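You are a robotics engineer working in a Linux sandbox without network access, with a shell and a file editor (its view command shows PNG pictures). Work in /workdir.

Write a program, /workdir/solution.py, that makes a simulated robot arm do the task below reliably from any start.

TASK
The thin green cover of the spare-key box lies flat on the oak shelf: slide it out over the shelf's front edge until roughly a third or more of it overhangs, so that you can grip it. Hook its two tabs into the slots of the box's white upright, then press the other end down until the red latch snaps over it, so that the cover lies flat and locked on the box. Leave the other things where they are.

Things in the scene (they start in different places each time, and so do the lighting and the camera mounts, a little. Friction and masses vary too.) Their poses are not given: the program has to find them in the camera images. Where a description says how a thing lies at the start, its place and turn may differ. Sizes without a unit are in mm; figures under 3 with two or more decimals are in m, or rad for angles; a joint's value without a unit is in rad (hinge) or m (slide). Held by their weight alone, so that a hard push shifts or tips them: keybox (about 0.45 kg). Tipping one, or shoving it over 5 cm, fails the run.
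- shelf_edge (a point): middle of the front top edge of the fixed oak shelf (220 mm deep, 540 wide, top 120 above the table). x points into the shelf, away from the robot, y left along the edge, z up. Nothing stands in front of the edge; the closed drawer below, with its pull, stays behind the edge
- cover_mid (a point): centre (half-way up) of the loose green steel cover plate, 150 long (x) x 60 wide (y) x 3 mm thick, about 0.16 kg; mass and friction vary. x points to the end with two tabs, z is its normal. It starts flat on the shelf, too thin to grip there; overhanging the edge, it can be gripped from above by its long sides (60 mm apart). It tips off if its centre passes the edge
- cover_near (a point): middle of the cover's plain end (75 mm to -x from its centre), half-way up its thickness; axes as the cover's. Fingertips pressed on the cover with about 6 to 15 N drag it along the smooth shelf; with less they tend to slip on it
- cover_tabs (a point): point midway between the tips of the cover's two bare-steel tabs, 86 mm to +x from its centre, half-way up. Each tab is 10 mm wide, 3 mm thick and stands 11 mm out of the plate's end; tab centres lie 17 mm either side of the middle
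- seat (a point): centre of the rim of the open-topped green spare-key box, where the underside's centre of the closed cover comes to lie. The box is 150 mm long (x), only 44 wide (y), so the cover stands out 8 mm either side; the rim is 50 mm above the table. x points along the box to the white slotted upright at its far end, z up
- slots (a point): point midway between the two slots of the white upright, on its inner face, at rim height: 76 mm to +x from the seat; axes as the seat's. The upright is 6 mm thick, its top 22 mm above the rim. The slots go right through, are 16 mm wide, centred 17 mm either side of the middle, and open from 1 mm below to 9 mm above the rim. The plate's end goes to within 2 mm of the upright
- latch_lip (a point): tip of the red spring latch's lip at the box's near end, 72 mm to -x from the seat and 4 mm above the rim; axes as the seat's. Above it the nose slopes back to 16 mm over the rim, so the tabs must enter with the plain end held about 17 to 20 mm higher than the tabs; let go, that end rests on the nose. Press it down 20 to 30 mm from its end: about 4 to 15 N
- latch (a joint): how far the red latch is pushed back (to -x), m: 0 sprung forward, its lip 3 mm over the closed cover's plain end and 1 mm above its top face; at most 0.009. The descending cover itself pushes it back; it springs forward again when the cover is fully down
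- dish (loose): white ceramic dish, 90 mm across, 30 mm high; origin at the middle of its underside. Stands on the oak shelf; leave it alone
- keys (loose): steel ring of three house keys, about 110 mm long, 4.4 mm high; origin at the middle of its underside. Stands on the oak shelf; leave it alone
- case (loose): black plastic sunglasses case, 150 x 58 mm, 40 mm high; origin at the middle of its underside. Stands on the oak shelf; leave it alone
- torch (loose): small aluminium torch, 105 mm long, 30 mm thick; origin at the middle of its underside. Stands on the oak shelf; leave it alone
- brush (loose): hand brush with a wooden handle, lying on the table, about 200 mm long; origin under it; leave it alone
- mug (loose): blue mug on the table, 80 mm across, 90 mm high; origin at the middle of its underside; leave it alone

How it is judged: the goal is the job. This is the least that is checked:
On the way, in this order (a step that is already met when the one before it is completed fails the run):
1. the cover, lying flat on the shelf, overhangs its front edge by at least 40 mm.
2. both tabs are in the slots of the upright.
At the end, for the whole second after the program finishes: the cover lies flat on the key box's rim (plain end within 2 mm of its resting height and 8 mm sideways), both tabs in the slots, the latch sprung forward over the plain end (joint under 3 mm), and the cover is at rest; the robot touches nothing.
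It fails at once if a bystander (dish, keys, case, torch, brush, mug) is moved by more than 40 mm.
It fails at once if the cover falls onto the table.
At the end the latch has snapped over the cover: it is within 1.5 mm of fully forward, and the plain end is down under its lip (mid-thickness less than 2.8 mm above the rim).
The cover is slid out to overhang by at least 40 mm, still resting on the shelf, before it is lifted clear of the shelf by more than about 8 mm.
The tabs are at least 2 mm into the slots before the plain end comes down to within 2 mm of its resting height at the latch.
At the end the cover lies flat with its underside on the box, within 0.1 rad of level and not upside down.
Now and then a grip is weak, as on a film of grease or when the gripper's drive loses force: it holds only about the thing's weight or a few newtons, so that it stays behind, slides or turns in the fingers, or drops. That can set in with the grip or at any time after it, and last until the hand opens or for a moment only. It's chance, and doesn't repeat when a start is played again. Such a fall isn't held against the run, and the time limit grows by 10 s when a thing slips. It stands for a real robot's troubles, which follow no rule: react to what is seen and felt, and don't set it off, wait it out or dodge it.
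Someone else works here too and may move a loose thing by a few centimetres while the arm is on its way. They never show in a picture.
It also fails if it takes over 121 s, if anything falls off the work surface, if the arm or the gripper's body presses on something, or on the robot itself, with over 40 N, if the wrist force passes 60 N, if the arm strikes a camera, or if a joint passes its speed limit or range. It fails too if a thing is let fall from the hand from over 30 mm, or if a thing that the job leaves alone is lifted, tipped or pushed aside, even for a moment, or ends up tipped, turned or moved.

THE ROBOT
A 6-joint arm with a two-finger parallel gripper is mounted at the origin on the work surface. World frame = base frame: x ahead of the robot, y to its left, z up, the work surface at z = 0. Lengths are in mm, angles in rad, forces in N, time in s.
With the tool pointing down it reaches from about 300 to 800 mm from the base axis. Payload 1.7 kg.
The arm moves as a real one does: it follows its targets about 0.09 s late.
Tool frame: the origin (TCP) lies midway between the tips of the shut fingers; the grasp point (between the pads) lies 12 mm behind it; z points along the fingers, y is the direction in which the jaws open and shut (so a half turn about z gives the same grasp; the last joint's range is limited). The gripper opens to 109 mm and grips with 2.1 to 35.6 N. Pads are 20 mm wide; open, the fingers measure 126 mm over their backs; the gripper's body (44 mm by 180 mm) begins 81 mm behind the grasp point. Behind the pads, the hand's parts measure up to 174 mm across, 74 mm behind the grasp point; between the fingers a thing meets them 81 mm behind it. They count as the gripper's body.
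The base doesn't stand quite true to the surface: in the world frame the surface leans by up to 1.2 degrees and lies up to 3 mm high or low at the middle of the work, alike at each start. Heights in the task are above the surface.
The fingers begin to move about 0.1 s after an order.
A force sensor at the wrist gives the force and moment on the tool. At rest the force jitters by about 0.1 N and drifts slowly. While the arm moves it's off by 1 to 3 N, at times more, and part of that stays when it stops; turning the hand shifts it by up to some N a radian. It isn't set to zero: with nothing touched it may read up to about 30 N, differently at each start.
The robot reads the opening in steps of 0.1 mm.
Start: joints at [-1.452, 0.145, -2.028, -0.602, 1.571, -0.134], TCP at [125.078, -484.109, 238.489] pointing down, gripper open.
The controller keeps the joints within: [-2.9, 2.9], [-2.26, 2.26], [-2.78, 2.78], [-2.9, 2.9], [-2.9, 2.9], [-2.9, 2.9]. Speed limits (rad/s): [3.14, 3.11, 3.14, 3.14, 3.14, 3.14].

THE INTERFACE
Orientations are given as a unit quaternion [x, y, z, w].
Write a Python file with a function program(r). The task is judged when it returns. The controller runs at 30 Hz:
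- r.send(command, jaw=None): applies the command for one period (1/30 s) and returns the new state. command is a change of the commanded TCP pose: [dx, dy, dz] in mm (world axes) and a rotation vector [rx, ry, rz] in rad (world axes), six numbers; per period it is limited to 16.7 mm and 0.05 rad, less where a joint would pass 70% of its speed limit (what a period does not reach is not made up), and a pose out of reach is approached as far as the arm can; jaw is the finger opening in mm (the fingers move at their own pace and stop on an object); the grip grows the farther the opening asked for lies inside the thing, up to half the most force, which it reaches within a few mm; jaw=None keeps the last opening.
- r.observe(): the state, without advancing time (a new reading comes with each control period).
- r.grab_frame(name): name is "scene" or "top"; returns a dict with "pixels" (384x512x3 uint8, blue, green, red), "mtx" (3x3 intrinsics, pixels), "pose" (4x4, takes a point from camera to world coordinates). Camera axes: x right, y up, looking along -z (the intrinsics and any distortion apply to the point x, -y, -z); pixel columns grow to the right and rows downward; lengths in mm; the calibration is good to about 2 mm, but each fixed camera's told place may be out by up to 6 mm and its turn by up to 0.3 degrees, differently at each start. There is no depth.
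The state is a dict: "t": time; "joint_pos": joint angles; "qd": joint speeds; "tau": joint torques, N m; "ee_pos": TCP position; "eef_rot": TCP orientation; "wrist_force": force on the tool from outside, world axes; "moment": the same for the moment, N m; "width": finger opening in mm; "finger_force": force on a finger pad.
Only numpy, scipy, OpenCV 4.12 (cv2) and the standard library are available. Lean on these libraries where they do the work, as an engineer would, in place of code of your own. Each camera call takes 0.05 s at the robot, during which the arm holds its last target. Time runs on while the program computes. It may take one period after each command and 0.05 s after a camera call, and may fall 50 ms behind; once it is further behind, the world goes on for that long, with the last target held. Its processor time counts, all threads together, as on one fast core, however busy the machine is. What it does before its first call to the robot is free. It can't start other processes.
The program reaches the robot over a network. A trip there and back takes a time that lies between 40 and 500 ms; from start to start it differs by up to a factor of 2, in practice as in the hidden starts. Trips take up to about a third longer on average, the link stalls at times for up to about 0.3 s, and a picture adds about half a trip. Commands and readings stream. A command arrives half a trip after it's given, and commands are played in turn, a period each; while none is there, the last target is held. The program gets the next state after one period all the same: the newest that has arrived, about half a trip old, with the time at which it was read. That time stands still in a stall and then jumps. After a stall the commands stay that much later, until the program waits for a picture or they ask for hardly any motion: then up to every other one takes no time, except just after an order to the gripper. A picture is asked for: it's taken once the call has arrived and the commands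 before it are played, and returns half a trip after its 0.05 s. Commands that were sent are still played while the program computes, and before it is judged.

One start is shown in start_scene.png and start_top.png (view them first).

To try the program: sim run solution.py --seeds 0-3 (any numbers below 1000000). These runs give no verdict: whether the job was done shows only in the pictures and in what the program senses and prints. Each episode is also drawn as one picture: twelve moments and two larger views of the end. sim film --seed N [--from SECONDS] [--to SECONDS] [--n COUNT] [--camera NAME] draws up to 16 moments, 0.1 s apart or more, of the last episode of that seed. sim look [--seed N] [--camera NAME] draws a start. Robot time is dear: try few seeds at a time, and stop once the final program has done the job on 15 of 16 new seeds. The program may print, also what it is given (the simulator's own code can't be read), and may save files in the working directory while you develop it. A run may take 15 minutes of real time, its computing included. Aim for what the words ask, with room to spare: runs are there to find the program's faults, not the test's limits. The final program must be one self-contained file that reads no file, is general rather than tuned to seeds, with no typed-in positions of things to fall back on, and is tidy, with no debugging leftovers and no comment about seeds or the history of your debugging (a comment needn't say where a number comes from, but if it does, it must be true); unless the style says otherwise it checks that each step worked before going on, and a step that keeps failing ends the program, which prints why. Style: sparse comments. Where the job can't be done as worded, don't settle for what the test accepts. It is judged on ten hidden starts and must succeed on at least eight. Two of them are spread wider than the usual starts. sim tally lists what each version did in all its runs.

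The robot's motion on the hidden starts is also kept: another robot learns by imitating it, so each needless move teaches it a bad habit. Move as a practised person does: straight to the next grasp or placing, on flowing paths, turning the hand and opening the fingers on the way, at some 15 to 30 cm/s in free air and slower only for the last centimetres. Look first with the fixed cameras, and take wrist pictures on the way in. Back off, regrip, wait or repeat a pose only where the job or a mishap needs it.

View /workdir/start_scene.png

View /workdir/start_top.png

```bash
cd /workdir; ls -la; sim --help; python3 -V; nproc
```

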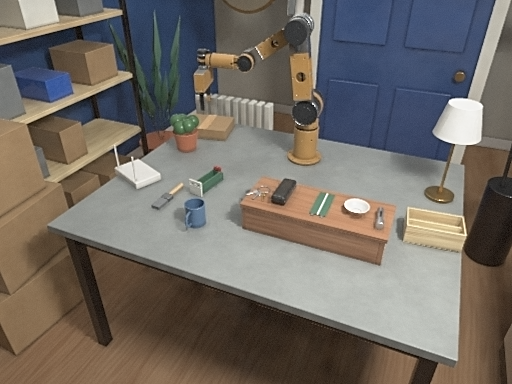

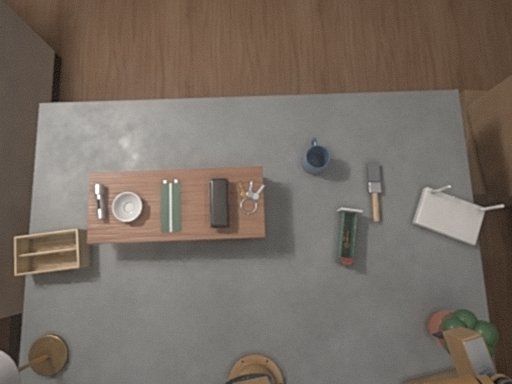

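```text
total 548
drwxr-xr-x  3 agent agent   4096 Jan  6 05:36 .
drwxr-xr-x 23 root  root    4096 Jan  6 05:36 ..
drwxr-xr-x  2 agent agent   4096 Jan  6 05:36 pics
-rw-r--r--  1 agent agent 293584 Jan  1  1970 start_scene.png
-rw-r--r--  1 agent agent 253075 Jan  1  1970 start_top.png
usage: sim [-h] {run,look,film,tally} ...

positional arguments:
  {run,look,film,tally}

options:
  -h, --help            show this help message and exit
Python 3.13.15
4
```

```bash
cd /workdir; for c in run look film tally; do sim $c --help; done; ls pics; python3 -c "
import cv2
a=cv2.imread('start_top.png');b=cv2.imread('start_scene.png')
cv2.imwrite('/tmp/a.png',cv2.resize(a[140:290,70:400],None,fx=5,fy=5,interpolation=cv2.INTER_CUBIC))
cv2.imwrite('/tmp/b.png',cv2.resize(b[140:280,150:410],None,fx=6,fy=6,interpolation=cv2.INTER_CUBIC))
"; python3 -c "import scipy,numpy,cv2;print(scipy.__version__,numpy.__version__,cv2.__version__)"; pip list 2>/dev/null
```

View /tmp/a.png

View /tmp/b.png

```text
usage: sim run [-h] [--seeds SEEDS] [--film] program

positional arguments:
  program

options:
  -h, --help     show this help message and exit
  --seeds SEEDS
  --film
usage: sim look [-h] [--seed SEED] [--camera CAMERA]

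options:
  -h, --help       show this help message and exit
  --seed SEED
  --camera CAMERA
usage: sim film [-h] [--seed SEED] [--from START] [--to STOP] [--n N]
                [--camera CAMERA]

options:
  -h, --help       show this help message and exit
  --seed SEED
  --from START
  --to STOP
  --n N
  --camera CAMERA
usage: sim tally [-h] [program]

positional arguments:
  program

options:
  -h, --help  show this help message and exit
1.16.1 2.3.5 4.12.0
```

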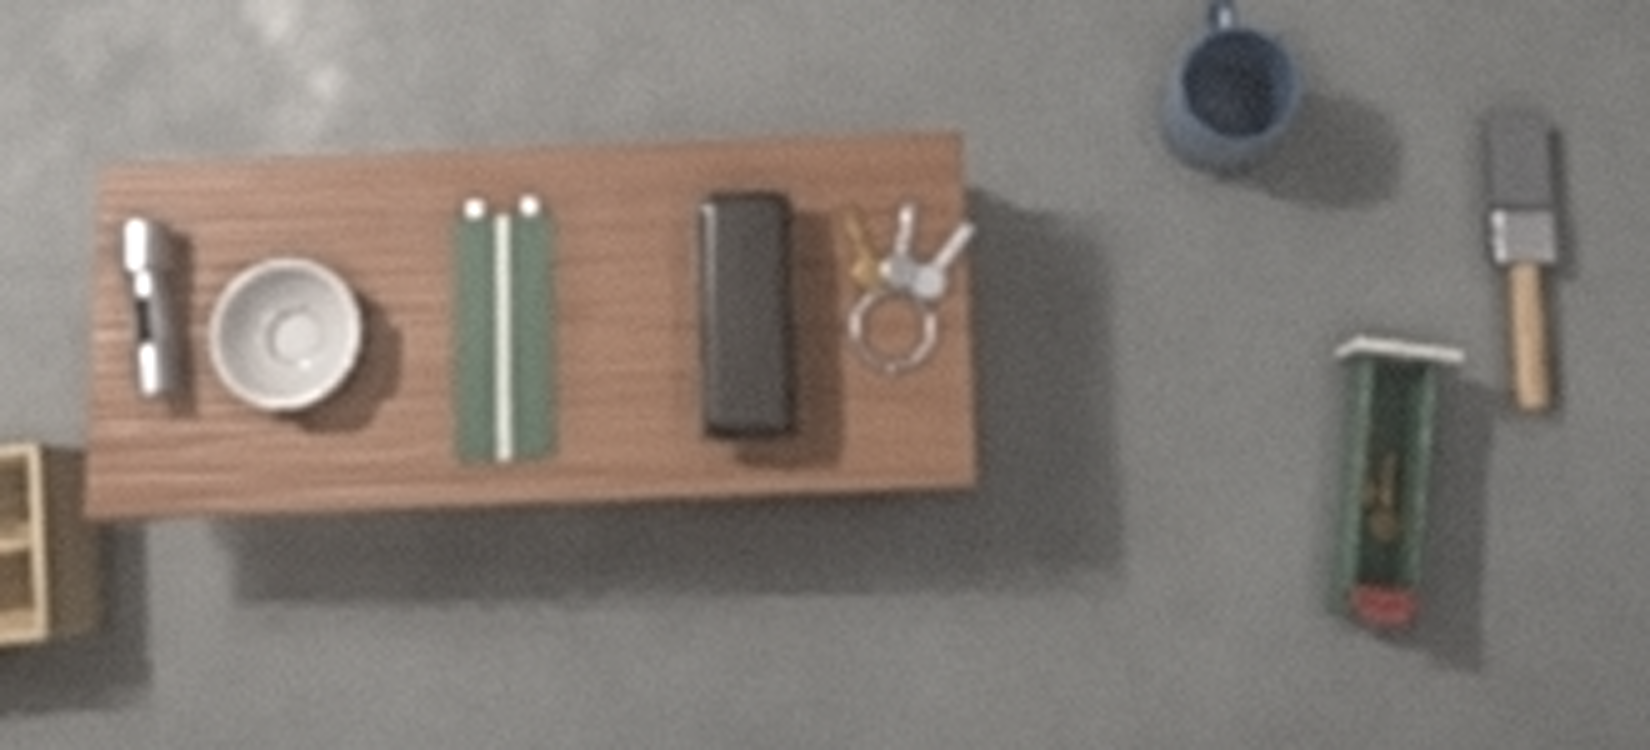

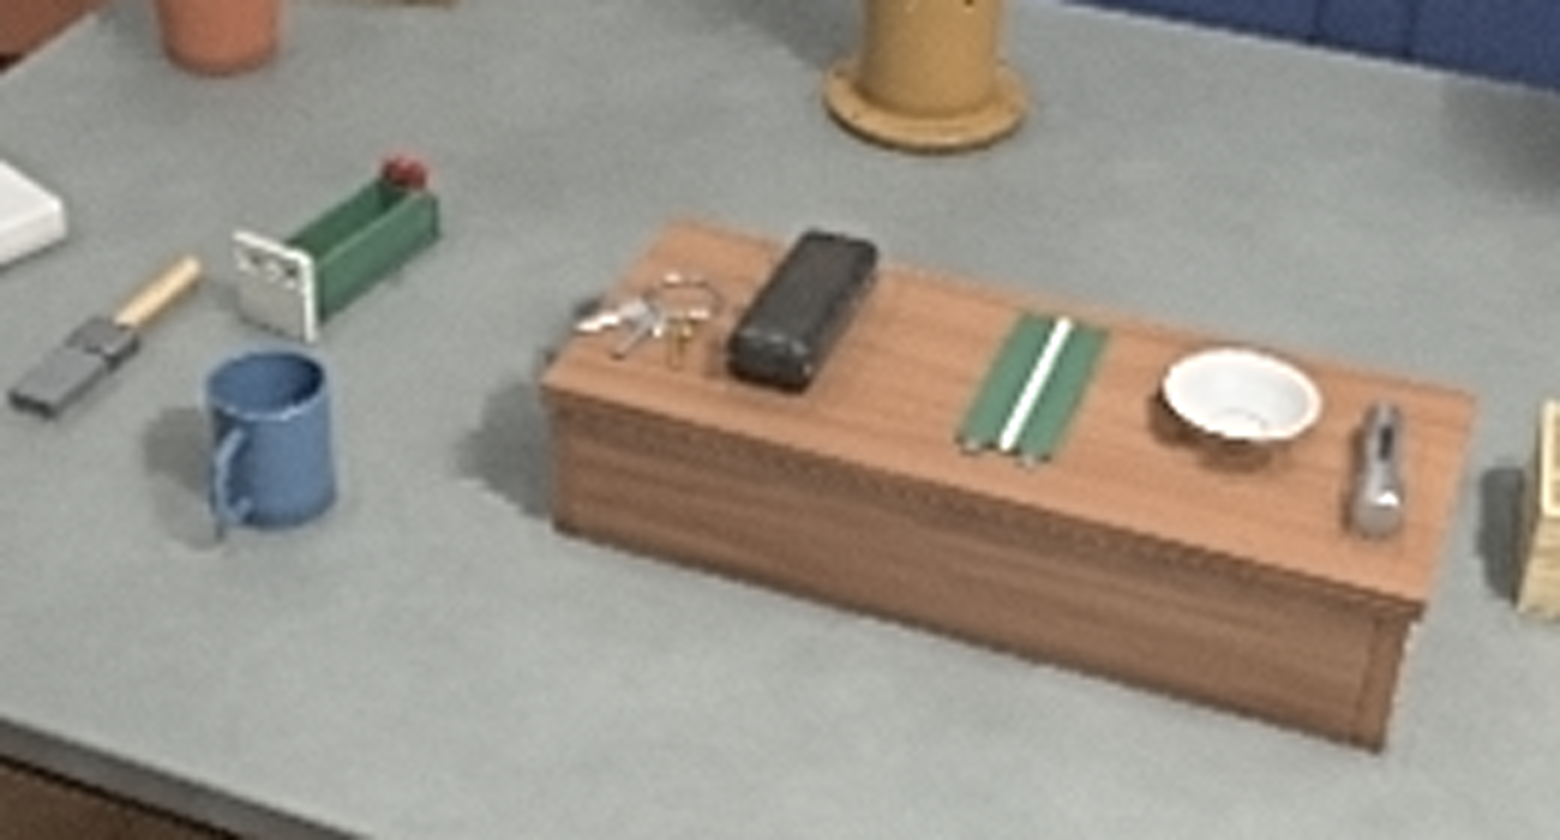

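```bash
cd /workdir; for s in 0 1 2 3; do sim look --seed $s; done; ls pics; sim look --seed 0 --camera wrist; sim tally
```

```text
picture: /workdir/pics/look_1.png
picture: /workdir/pics/look_2.png
picture: /workdir/pics/look_3.png
picture: /workdir/pics/look_4.png
look_1.png
look_2.png
look_3.png
look_4.png
no runs yet
refused: cameras: scene, top
```

View /workdir/pics/look_1.png

```bash
cd /workdir; python3 -c "
import cv2
print(cv2.imread('pics/look_1.png').shape)"
```

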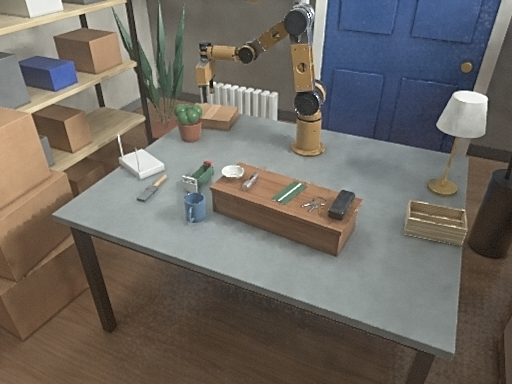

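```text
(384, 512, 3)
```

```bash
mkdir -p /workdir/dev /workdir/data; cd /workdir; cat > dev/cap.py <<'E'
import numpy as np, pickle, os, time
def program(r):
    s=r.observe()
    out={'s':s,'f':[]}
    for n in ['top','scene','top','scene']:
        t0=r.observe()['t']
        f=r.grab_frame(n); out['f'].append((n,f))
        print(n,t0,r.observe()['t'],list(f.keys()))
    print(s)
    for n,f in out['f'][:2]: print(n,np.round(f['mtx'],2),np.round(f['pose'],3))
    k=len([x for x in os.listdir('/workdir/data') if x.startswith('cap')])
    pickle.dump(out,open('/workdir/data/cap%d.pkl'%k,'wb'))
E
sim run dev/cap.py --seeds 0-1; ls data pics
```

```bash
cd /workdir; for s in $(seq 0 23); do p=$(sim look --seed $s --camera top | awk '{print $2}'); cp $p data/look_top_$s.png;  done; python3 -c "
import cv2,numpy as np
ims=[cv2.imread(f'data/look_top_{s}.png')[90:330,50:460] for s in range(24)]
cv2.imwrite('/tmp/a.png',np.vstack([np.hstack(ims[i*4:i*4+4]) for i in range(6)]))"
```

View /tmp/a.png

```text
seed 0: ran (2.96 s)
  peaks (forces smoothed over 0.04 s; joint_speed as a share of its limit): {'wrist_N': 0.09, 'joint_speed': 0.0}
  printed:
    top 0.0 0.3 ['pixels', 'mtx', 'pose']
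    scene 0.3 0.7083 ['pixels', 'mtx', 'pose']
    top 0.7083 1.125 ['pixels', 'mtx', 'pose']
    scene 1.125 1.525 ['pixels', 'mtx', 'pose']
    {'t': 0.0, 'joint_pos': array([-1.45200234,  0.14561213, -2.02907818, -0.60192975,  1.57080484,
           -0.13400279]), 'qd': array([ 0.00110446, -0.00087476, -0.00309513, -0.00129431, -0.00241422,
           -0.00018114]), 'tau': array([ 5.06004020e-02, -2.47588893e+01,  1.70089467e+01, -3.15822289e+00,
           -6.66325545e-03,  1.77744006e-03]), 'ee_pos': array([ 125.0243325 , -483.66360391,  237.67188987]), 'eef_rot': array([ 7.90604706e-01, -6.12326084e-01, -6.86128860e-04, -7.02711650e-04]), 'wrist_force': array([  8.47275094,  16.45573855, -27.57427648]), 'moment': array([ 0.56559573, -0.02825226,  0.15741824]), 'finger_force': 0.0, 'width': 108.738}
    top [[369.1    0.   253.05]
     [  0.   369.1  184.76]
     [  0.     0.     1.  ]] [[-7.000000e-03  9.870000e-01 -1.590000e-01  4.135660e+02]
     [-1.000000e+00 -4.000000e-03  2.100000e-02 -7.818000e+00]
     [ 2.000000e-02  1.590000e-01  9.870000e-01  1.222752e+03]
     [ 0.000000e+00  0.000000e+00  0.000000e+00  1.000000e+00]]
    scene [[413.8    0.   255.79]
     [  0.   413.8  193.23]
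     [  0.     0.     1.  ]] [[-4.140000e-01 -5.170000e-01  7.490000e-01  1.795186e+03]
     [ 9.100000e-01 -2.260000e-01  3.470000e-01  5.506820e+02]
     [-1.100000e-02  8.250000e-01  5.640000e-01  1.005731e+03]
     [ 0.000000e+00  0.000000e+00  0.000000e+00  1.000000e+00]]
seed 1: ran (3.25 s)
  peaks (forces smoothed over 0.04 s; joint_speed as a share of its limit): {'wrist_N': 0.09, 'joint_speed': 0.0}
  printed:
    top 0.0 0.35 ['pixels', 'mtx', 'pose']
    scene 0.35 0.8333 ['pixels', 'mtx', 'pose']
    top 0.8333 1.3167 ['pixels', 'mtx', 'pose']
    scene 1.3167 1.8083 ['pixels', 'mtx', 'pose']
    {'t': 0.0, 'joint_pos': array([-1.45200107,  0.1456133 , -2.02907996, -0.60193102,  1.5708052 ,
           -0.13399942]), 'qd': array([-0.00092174,  0.00055357, -0.00266298, -0.0001968 ,  0.00322406,
            0.00237546]), 'tau': array([ 5.15698518e-02, -2.47647515e+01,  1.70111593e+01, -3.15755899e+00,
           -1.72315519e-03,  4.15232686e-03]), 'ee_pos': array([ 125.02497472, -483.66299316,  237.67078529]), 'eef_rot': array([ 7.90604065e-01, -6.12326911e-01, -6.86589452e-04, -7.03431982e-04]), 'wrist_force': array([  2.49780571, -15.56573578,  -7.10710841]), 'moment': array([ 0.04276722, -0.0137209 ,  0.05194732]), 'finger_force': 0.0, 'width': 108.738}
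    top [[369.1    0.   253.05]
     [  0.   369.1  184.76]
     [  0.     0.     1.  ]] [[-2.000000e-02  9.860000e-01 -1.670000e-01  3.950540e+02]
     [-1.000000e+00 -1.800000e-02  1.800000e-02  2.824000e+00]
     [ 1.500000e-02  1.670000e-01  9.860000e-01  1.244175e+03]
     [ 0.000000e+00  0.000000e+00  0.000000e+00  1.000000e+00]]
    scene [[413.8    0.   255.79]
     [  0.   413.8  193.23]
     [  0.     0.     1.  ]] [[-3.970000e-01 -5.130000e-01  7.610000e-01  1.798588e+03]
     [ 9.180000e-01 -2.110000e-01  3.360000e-01  5.263520e+02]
     [-1.200000e-02  8.320000e-01  5.550000e-01  9.693650e+02]
     [ 0.000000e+00  0.000000e+00  0.000000e+00  1.000000e+00]]
2 run
data:
cap0.pkl
cap1.pkl

pics:
look_1.png
look_2.png
look_3.png
look_4.png
```

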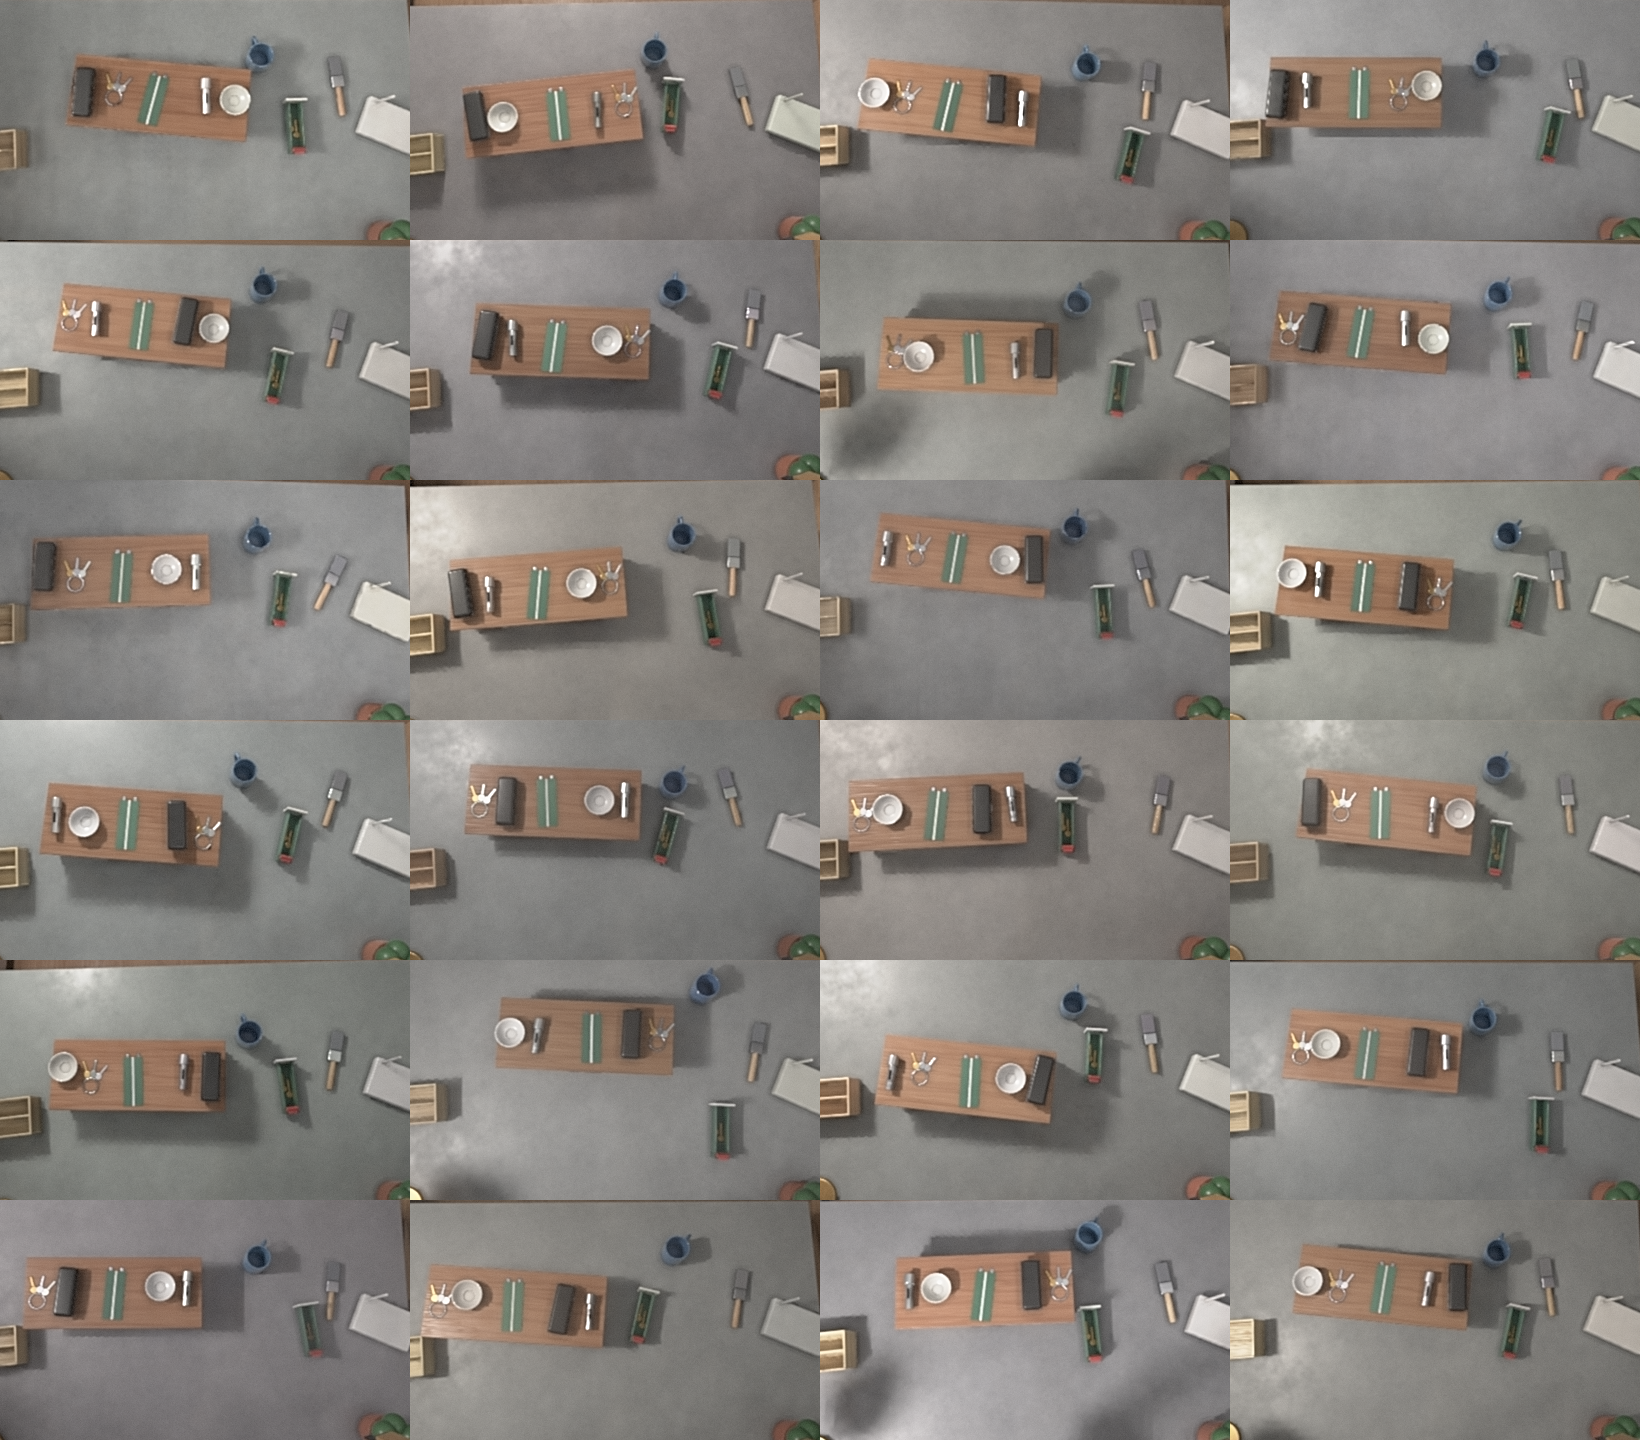

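```bash
cd /workdir; cat > dev/zoom.py <<'E'
import cv2,numpy as np
out=[]
for s in [0,1,2,5,6,9,13,17,22,23,12,20]:
    im=cv2.imread(f'data/look_top_{s}.png')
    f=im.astype(int); red=(f[...,2]-f[...,1]>55)&(f[...,2]>1.6*f[...,1])&(abs(f[...,1]-f[...,0])<15); red[300:]=0; red[:,:260]=0
    y,x=[int(np.median(v)) for v in np.nonzero(red)]
    out.append(cv2.resize(im[y-60:y+12,x-18:x+22],None,fx=8,fy=8,interpolation=cv2.INTER_NEAREST))
cv2.imwrite('/tmp/a.png',np.vstack([np.hstack(out[:6]),np.hstack(out[6:])]))
E
python3 dev/zoom.py
```

View /tmp/a.png

```text
numpy/_core/fromnumeric.py:3860: RuntimeWarning: Mean of empty slice.
  return _methods._mean(a, axis=axis, dtype=dtype,
numpy/_core/_methods.py:144: RuntimeWarning: invalid value encountered in scalar divide
  ret = ret.dtype.type(ret / rcount)
Traceback (most recent call last):
  File "/workdir/dev/zoom.py", line 6, in <module>
    y,x=[int(np.median(v)) for v in np.nonzero(red)]
         ~~~^^^^^^^^^^^^^^
ValueError: cannot convert float NaN to integer
```

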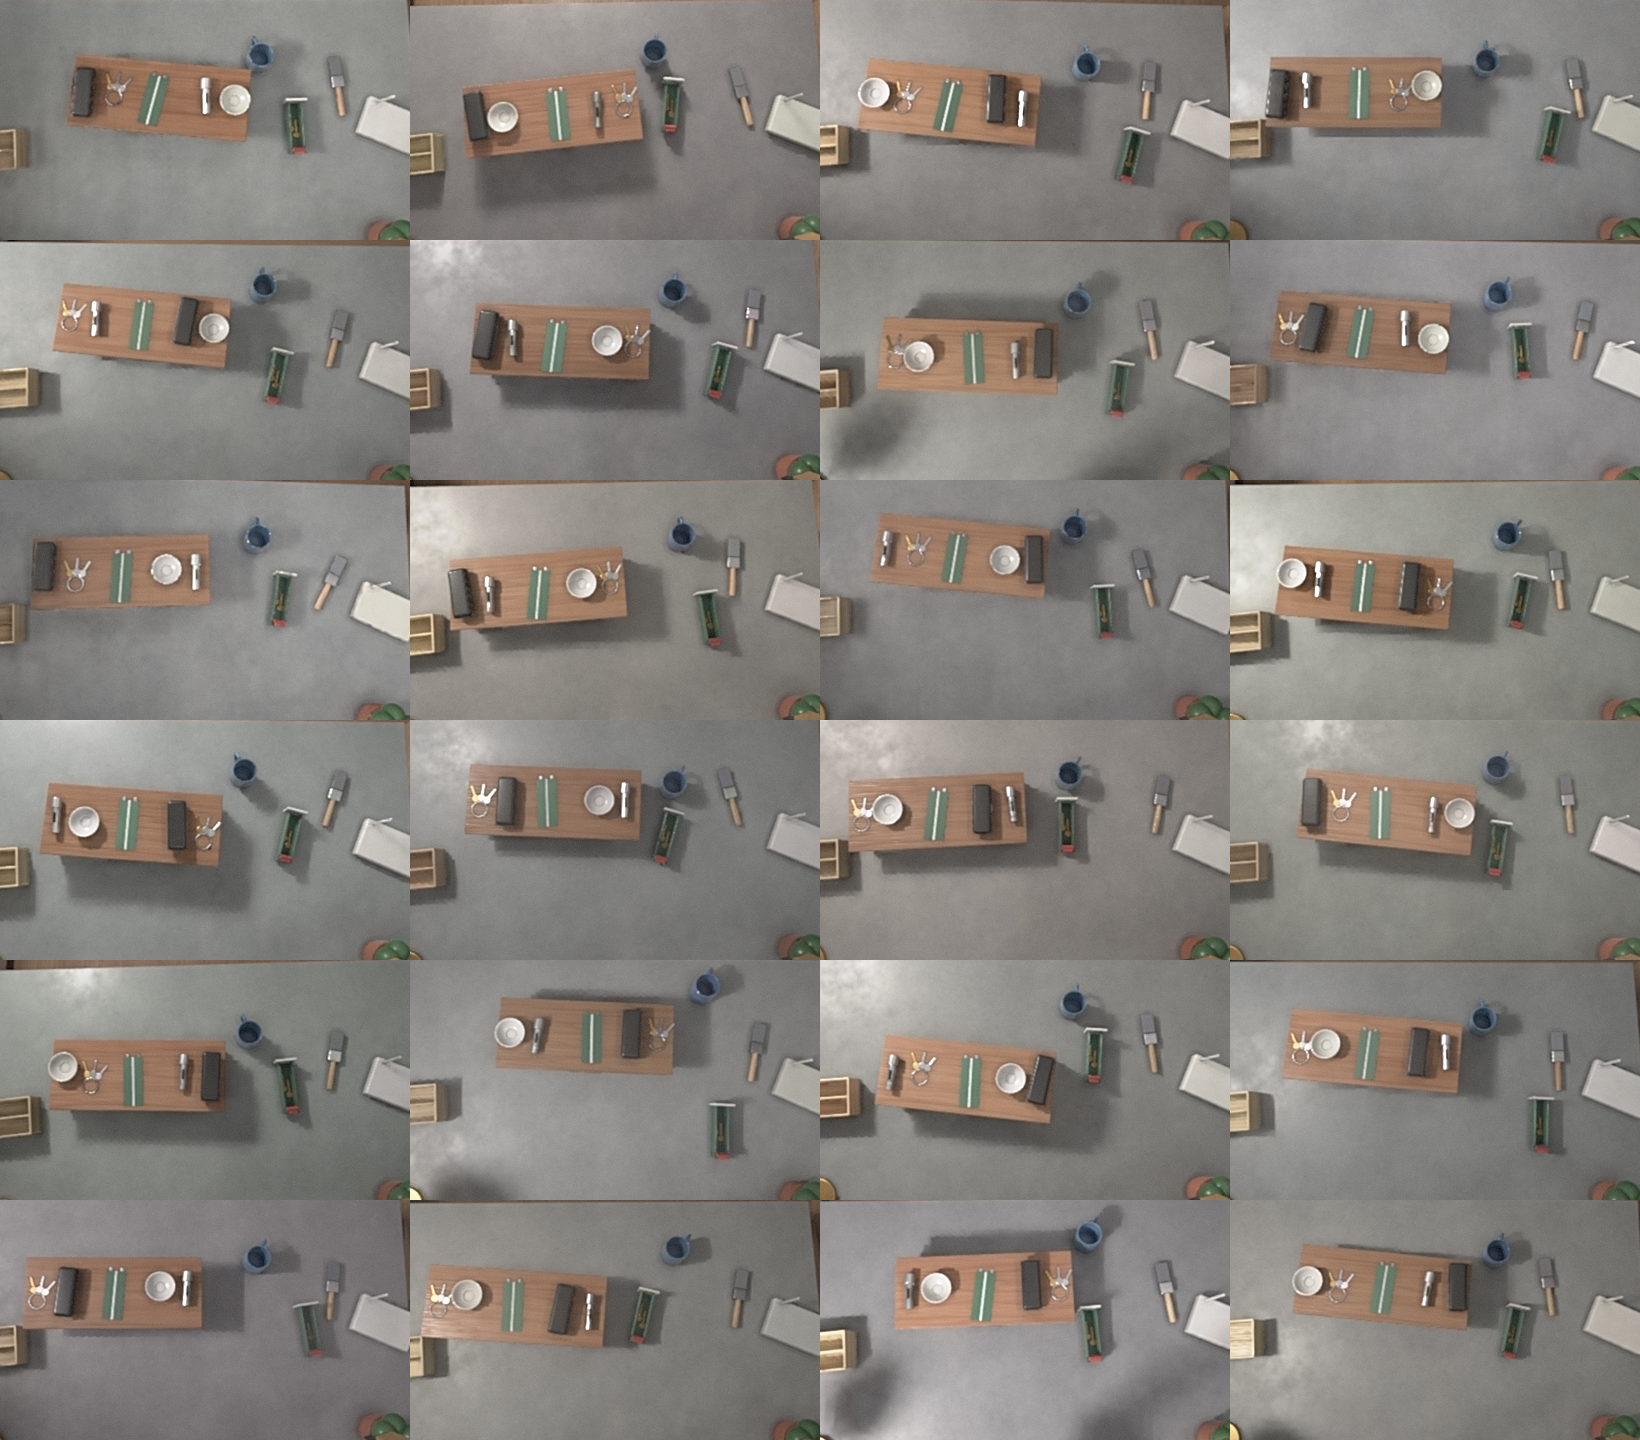

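```bash
cd /workdir; sed -i 's/f\[...,2\]-f\[...,1\]>55/f[...,2]-f[...,1]>35/; s/1.6\*f/1.35*f/; s/<15)/<10)/' dev/zoom.py; python3 dev/zoom.py
```

View /tmp/a.png

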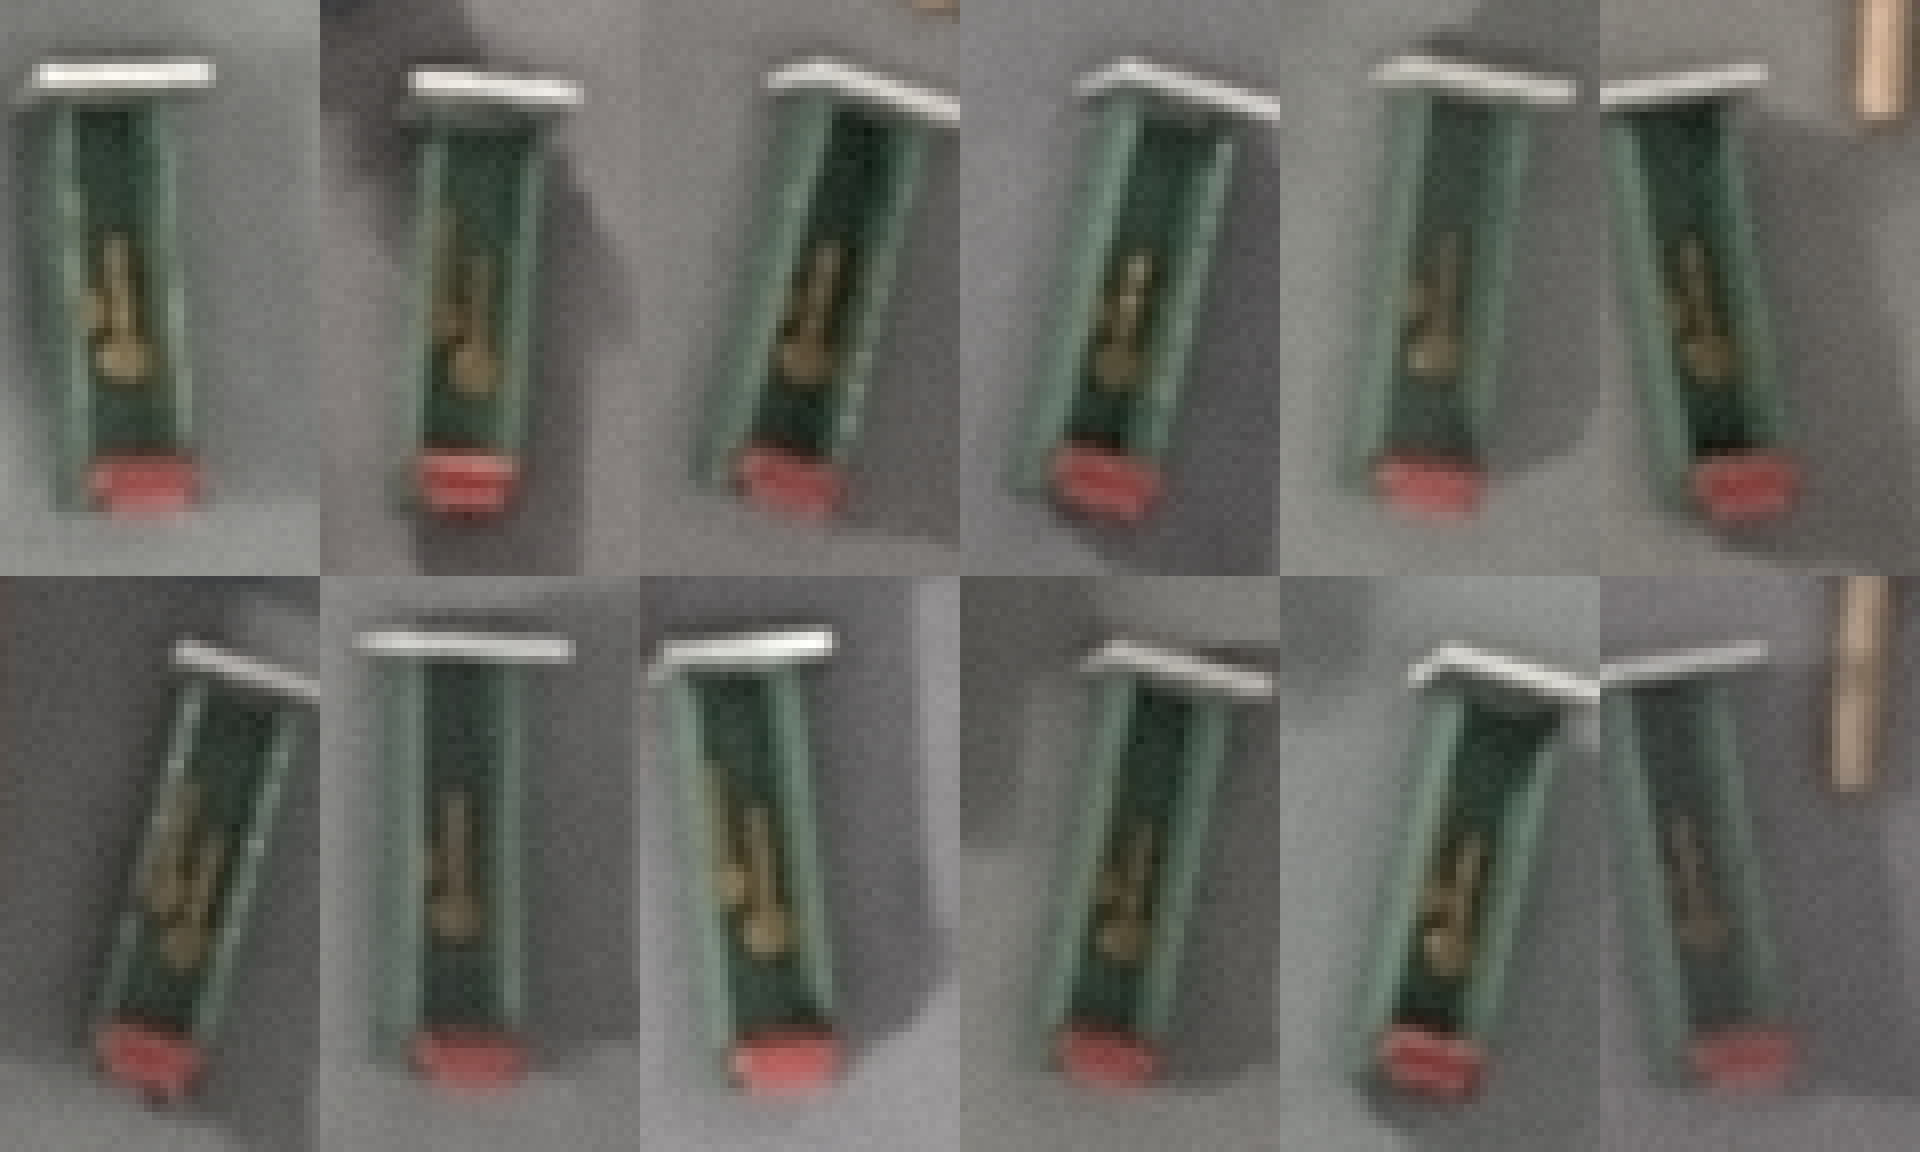

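```bash
cd /workdir; cat > dev/cap.py <<'E'
import numpy as np, pickle, os
def program(r):
    out={'s':r.observe(),'f':[(n,r.grab_frame(n)) for n in ['top','scene']]}
    k=len([x for x in os.listdir('/workdir/data') if x.startswith('cap')])
    print(k, r.observe()['t'], out['f'][0][1]['pixels'].sum())
    pickle.dump(out,open('/workdir/data/cap_%d.pkl'%out['f'][0][1]['pixels'].sum(),'wb'))
E
sim run dev/cap.py --seeds 2-13 | grep -v peaks | tr '\n' ' '; ls data/*.pkl
```

```text
seed 2: ran (2.45 s)   printed:     2 0.975 65340106 seed 3: ran (2.37 s)   printed:     4 0.9 65235029 seed 4: ran (2.24 s)   printed:     3 0.7833 66291698 seed 5: ran (2.58 s)   printed:     5 1.0833 65602952 seed 6: ran (2.3 s)   printed:     7 0.85 63824010 seed 7: ran (2.3 s)   printed:     6 0.85 66544392 seed 8: ran (2.58 s)   printed:     8 1.0917 67482191 seed 9: ran (2.66 s)   printed:     9 1.15 67131004 seed 10: ran (2.28 s)   printed:     10 0.8167 62393737 seed 11: ran (2.39 s)   printed:     11 0.9167 69651808 seed 12: ran (2.62 s)   printed:     13 1.1167 71133504 seed 13: ran (2.18 s)   printed:     12 0.75 62043946 12 run data/cap0.pkl
data/cap1.pkl
data/cap_62043946.pkl
data/cap_62393737.pkl
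data/cap_63824010.pkl
data/cap_65235029.pkl
data/cap_65340106.pkl
data/cap_65602952.pkl
data/cap_66291698.pkl
data/cap_66544392.pkl
data/cap_67131004.pkl
data/cap_67482191.pkl
data/cap_69651808.pkl
data/cap_71133504.pkl
```

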